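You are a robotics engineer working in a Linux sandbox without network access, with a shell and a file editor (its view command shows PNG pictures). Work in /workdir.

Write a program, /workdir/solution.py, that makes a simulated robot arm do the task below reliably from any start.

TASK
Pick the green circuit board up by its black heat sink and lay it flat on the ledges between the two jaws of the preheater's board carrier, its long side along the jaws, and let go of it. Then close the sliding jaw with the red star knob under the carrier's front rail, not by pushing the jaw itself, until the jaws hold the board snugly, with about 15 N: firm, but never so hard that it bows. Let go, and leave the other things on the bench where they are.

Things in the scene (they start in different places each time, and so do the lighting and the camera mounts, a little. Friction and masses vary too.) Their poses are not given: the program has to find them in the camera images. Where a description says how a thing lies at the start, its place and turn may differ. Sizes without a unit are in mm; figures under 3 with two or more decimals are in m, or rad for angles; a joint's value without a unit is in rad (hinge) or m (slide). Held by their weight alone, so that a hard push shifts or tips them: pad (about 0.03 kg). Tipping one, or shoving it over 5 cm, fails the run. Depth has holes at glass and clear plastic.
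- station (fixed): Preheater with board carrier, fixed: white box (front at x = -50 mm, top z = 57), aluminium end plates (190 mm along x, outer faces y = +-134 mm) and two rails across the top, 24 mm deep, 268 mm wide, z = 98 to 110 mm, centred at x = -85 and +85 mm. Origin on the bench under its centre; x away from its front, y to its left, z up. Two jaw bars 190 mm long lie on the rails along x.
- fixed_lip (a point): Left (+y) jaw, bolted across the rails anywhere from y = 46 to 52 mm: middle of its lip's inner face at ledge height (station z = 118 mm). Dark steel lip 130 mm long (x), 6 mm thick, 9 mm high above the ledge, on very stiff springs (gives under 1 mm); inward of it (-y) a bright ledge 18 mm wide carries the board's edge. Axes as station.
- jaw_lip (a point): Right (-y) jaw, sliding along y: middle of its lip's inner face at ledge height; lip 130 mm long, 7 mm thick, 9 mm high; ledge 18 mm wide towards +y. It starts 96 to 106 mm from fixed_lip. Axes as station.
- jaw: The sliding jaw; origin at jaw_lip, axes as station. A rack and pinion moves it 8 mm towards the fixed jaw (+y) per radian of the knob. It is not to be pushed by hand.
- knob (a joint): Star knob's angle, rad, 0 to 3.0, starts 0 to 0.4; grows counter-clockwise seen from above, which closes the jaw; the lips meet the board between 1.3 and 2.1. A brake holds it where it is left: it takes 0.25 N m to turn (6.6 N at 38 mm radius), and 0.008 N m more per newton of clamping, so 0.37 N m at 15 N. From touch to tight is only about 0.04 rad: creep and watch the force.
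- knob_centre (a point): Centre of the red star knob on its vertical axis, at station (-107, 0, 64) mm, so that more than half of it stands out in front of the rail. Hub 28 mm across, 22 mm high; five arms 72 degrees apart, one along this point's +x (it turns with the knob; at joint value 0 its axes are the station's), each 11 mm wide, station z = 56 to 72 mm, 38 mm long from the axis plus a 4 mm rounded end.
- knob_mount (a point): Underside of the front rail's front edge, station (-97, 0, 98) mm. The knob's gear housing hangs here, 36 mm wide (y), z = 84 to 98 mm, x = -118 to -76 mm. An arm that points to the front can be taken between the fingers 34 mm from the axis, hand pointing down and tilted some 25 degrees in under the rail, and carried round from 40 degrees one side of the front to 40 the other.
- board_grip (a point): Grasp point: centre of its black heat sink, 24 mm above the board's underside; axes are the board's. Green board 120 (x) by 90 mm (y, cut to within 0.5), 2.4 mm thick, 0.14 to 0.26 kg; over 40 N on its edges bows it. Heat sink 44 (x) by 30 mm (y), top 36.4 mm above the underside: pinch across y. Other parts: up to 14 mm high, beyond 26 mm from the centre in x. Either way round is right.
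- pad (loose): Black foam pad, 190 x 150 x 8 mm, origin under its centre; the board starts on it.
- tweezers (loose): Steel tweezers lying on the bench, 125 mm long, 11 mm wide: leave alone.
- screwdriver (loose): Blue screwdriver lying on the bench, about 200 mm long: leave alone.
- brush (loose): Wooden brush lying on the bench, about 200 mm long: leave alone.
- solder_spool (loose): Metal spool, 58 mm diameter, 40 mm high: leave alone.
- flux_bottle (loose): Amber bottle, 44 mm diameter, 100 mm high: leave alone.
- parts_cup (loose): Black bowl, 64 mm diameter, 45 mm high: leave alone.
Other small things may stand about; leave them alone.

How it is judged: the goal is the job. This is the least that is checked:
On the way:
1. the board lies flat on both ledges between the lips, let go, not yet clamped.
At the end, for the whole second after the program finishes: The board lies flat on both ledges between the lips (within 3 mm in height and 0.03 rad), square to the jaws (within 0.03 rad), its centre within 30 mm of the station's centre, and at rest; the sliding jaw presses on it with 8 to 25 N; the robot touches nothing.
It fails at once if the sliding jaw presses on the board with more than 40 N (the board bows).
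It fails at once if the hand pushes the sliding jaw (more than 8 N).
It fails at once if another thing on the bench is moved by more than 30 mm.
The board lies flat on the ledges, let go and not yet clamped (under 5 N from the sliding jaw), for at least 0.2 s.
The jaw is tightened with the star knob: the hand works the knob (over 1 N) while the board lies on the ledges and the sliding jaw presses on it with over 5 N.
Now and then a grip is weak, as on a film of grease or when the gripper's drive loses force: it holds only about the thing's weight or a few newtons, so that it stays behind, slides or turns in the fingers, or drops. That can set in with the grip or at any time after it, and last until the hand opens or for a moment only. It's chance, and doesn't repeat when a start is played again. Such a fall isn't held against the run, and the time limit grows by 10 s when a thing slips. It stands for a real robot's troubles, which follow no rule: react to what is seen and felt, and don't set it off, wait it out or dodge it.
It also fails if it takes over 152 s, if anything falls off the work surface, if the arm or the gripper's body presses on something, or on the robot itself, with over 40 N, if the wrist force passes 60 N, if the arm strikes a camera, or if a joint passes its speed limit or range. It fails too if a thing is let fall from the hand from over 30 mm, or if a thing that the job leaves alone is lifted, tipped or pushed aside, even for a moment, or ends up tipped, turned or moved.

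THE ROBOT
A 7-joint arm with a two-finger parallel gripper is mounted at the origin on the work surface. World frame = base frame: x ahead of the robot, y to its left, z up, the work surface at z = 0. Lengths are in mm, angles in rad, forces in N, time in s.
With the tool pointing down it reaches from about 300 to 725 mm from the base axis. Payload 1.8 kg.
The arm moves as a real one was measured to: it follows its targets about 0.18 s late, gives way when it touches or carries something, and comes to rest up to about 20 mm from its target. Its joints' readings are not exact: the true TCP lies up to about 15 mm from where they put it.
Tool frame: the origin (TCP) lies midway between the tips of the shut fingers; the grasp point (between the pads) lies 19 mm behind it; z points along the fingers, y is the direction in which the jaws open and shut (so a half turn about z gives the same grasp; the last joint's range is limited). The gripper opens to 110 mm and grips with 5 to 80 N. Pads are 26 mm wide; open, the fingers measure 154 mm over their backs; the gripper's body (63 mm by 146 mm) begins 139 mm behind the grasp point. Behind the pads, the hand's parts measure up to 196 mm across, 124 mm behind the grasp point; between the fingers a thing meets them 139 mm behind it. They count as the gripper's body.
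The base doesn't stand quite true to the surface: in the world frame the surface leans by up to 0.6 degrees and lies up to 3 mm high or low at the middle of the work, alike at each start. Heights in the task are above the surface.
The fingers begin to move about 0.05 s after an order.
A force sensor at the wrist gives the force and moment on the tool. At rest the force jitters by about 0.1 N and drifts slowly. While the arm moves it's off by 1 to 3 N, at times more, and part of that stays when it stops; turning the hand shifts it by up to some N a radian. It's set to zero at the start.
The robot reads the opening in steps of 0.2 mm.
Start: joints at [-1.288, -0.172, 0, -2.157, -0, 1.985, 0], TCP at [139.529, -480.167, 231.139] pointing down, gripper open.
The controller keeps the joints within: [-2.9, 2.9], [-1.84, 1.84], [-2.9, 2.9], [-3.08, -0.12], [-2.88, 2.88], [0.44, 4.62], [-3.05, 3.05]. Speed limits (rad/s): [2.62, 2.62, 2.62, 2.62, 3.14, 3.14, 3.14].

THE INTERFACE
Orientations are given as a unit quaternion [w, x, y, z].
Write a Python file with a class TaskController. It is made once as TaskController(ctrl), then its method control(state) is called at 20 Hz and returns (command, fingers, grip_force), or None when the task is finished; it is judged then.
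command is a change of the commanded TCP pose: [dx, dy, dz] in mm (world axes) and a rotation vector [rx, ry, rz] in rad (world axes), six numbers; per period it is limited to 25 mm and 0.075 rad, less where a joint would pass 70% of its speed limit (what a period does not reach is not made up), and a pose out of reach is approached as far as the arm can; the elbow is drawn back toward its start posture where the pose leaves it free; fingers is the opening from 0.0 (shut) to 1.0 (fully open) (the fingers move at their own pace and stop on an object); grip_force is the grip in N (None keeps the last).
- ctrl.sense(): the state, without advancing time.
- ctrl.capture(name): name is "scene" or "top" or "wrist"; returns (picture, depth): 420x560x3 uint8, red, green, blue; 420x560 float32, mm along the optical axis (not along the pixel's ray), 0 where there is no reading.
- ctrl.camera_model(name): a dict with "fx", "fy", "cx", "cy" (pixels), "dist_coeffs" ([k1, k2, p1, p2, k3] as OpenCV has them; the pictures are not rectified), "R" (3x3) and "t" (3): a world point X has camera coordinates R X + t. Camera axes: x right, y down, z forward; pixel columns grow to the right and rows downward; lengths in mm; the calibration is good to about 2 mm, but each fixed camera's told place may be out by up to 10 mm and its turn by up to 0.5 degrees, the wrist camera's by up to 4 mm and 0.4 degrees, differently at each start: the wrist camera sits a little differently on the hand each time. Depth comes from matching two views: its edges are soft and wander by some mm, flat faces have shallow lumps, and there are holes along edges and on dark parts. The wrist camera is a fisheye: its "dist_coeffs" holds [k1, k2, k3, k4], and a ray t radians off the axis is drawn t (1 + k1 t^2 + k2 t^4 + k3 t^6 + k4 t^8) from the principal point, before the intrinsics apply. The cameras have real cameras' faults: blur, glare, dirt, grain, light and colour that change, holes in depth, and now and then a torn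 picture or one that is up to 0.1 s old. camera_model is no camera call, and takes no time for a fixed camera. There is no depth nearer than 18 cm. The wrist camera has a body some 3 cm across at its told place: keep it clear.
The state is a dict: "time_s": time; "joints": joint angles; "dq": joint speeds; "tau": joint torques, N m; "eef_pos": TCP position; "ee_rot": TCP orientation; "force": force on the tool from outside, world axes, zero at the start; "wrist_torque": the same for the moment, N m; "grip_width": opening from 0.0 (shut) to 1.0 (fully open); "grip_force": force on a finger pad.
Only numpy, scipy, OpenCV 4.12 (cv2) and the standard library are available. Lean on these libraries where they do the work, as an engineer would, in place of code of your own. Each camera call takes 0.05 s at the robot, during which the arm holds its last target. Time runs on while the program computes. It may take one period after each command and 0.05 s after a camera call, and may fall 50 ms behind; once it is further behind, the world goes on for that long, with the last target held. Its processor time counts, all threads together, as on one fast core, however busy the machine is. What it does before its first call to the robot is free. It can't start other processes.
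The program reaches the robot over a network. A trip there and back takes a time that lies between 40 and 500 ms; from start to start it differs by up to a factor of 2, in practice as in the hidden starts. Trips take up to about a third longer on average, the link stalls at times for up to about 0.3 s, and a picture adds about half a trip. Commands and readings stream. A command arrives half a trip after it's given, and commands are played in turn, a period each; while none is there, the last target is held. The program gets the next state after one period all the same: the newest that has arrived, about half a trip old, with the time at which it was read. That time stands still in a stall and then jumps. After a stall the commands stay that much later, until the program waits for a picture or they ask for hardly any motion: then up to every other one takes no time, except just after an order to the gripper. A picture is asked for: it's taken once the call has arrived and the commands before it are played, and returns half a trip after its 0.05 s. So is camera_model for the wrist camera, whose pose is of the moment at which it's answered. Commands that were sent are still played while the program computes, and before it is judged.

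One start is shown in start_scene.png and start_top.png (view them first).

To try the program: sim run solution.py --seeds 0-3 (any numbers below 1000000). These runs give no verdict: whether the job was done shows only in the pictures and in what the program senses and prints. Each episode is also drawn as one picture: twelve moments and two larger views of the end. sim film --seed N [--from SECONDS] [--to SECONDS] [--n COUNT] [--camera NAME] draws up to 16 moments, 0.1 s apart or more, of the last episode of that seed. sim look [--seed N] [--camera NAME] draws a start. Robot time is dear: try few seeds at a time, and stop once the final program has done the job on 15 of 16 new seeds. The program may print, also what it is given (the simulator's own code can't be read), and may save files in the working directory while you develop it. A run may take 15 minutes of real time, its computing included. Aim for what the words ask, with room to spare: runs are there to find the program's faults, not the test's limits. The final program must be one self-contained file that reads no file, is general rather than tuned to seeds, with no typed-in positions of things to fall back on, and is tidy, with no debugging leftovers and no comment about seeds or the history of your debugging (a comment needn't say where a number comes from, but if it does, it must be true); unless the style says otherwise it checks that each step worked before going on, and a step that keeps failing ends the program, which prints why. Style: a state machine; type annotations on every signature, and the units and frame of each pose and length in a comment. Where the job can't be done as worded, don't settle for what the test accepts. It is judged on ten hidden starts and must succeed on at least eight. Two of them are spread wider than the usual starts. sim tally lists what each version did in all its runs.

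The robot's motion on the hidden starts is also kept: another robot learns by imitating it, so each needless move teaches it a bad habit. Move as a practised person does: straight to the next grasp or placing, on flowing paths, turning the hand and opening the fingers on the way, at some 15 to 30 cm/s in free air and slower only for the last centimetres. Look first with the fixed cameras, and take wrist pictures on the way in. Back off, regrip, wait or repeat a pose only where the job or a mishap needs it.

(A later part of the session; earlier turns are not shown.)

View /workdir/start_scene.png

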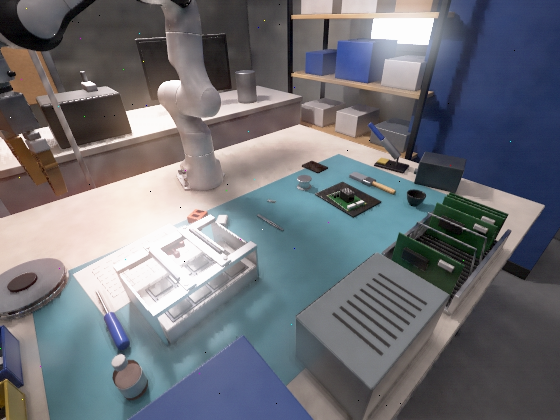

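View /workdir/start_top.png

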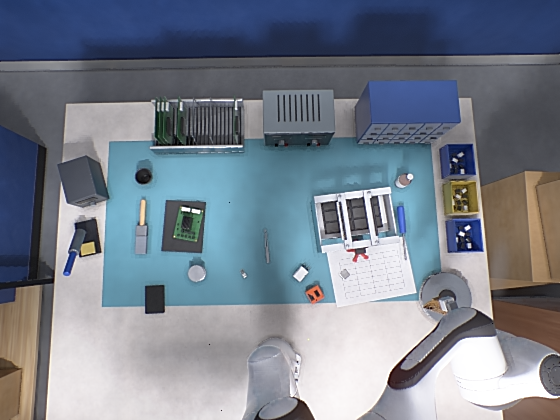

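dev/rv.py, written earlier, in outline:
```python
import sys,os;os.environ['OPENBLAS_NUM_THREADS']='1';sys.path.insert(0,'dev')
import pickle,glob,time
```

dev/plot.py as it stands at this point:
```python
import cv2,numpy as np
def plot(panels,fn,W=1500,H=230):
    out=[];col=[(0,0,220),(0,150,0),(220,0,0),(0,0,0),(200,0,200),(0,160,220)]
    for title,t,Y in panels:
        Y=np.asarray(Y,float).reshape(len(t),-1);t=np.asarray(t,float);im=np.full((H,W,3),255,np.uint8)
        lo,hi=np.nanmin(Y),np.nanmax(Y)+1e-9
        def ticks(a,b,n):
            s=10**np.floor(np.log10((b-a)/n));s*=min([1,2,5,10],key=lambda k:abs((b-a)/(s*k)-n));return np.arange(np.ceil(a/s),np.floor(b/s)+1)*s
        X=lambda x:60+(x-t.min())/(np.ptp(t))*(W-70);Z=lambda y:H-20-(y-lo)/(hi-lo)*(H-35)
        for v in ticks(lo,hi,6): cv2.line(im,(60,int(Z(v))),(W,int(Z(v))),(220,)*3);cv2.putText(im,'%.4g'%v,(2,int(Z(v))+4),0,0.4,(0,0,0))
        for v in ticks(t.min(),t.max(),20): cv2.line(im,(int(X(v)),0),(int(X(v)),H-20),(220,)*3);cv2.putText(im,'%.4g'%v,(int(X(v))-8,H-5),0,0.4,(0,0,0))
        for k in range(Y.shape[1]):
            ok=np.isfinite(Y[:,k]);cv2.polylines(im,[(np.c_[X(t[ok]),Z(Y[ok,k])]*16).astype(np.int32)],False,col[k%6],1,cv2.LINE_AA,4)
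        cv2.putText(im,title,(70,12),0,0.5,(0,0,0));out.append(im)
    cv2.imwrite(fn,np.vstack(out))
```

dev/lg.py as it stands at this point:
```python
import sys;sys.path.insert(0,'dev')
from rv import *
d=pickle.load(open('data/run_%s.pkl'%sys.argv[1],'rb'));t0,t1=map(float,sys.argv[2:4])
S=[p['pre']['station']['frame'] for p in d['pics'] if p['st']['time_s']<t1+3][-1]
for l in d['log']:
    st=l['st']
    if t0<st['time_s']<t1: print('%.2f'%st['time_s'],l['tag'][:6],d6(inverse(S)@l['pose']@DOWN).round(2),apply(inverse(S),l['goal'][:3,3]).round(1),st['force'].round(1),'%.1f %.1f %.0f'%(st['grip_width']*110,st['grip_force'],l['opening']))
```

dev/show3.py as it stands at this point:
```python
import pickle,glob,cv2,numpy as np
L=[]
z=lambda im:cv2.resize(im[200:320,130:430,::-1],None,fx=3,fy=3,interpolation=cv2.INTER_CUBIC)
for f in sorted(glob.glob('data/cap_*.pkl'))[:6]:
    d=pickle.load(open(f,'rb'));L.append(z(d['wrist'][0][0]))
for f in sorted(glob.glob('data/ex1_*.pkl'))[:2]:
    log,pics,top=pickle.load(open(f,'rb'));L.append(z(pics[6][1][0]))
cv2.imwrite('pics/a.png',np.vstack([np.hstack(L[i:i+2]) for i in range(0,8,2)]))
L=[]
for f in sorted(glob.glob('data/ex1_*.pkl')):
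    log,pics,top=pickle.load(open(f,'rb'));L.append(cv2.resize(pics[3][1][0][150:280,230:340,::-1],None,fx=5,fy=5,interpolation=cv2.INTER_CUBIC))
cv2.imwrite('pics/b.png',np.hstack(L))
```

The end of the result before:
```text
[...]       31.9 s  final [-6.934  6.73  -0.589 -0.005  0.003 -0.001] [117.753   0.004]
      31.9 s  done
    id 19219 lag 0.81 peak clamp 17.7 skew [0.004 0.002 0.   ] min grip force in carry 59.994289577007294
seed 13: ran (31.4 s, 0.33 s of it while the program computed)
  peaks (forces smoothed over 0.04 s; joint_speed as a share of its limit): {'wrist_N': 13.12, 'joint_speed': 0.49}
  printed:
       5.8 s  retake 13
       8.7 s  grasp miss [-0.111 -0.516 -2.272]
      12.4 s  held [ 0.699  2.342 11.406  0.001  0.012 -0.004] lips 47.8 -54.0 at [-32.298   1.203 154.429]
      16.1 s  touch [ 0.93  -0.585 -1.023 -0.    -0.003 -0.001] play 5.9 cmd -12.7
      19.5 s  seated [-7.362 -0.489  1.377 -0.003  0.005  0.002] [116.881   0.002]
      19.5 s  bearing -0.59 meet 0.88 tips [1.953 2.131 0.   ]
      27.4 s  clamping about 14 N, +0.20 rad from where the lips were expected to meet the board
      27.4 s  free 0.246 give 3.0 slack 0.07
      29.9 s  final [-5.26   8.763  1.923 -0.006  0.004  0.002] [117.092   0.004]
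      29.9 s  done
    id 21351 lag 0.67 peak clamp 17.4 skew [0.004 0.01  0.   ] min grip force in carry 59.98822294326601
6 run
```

```bash
cd /workdir; cat > dev/tq.py <<'E'
import sys;sys.path.insert(0,'dev')
from rv import *;from plot import plot
cols=[];ims=[]
for id in sys.argv[1:]:
    d=pickle.load(open('data/run_%s.pkl'%id,'rb'));tr=[(l['st']['time_s'],l['trace']) for l in d['log'] if l['trace']]
    t=np.array([a for a,b in tr]);T=np.array([b for a,b in tr]);m=T[:,2]>.15
    plot([(id+' torque,free vs t',t,T[:,[2,9]])],'pics/t1.png',W=640,H=210);plot([('torque vs bearing-meet',(T[:,0]-T[:,8])[m],T[m,2])],'pics/t2.png',W=700,H=210);plot([('ft fr fz dr dz',t,np.clip(T[:,3:8],-8,15))],'pics/t3.png',W=560,H=210)
    cols.append(np.hstack([cv2.imread('pics/t%d.png'%i) for i in(1,2,3)]))
    p=d['pics'][-1];lens=Lens(d['models']['wrist'],(420,560));v,_,_=mkview(d,p,lens);S=Station(**p['pre']['station'])
    s=fit_station(v,replace(S,frame=find_station(v,around(S.frame,45,.1))),False) or S
    c=v.project(apply(s.frame,[(-20,0,118)]))[0].astype(int);ims.append(cv2.resize(cv2.getRectSubPix(p['im'],(150,150),tuple(map(float,c)))[...,::-1],None,fx=4,fy=4,interpolation=cv2.INTER_CUBIC))
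cv2.imwrite('pics/b.png',np.vstack(cols));ims+=[ims[0]*0]*(-len(ims)%3);cv2.imwrite('pics/a.png',np.vstack([np.hstack(ims[i:i+3]) for i in range(0,len(ims),3)]))
E
python3 dev/tq.py 20264 19896 22552 21045 19219 21351
```

View /workdir/pics/b.png

View /workdir/pics/a.png

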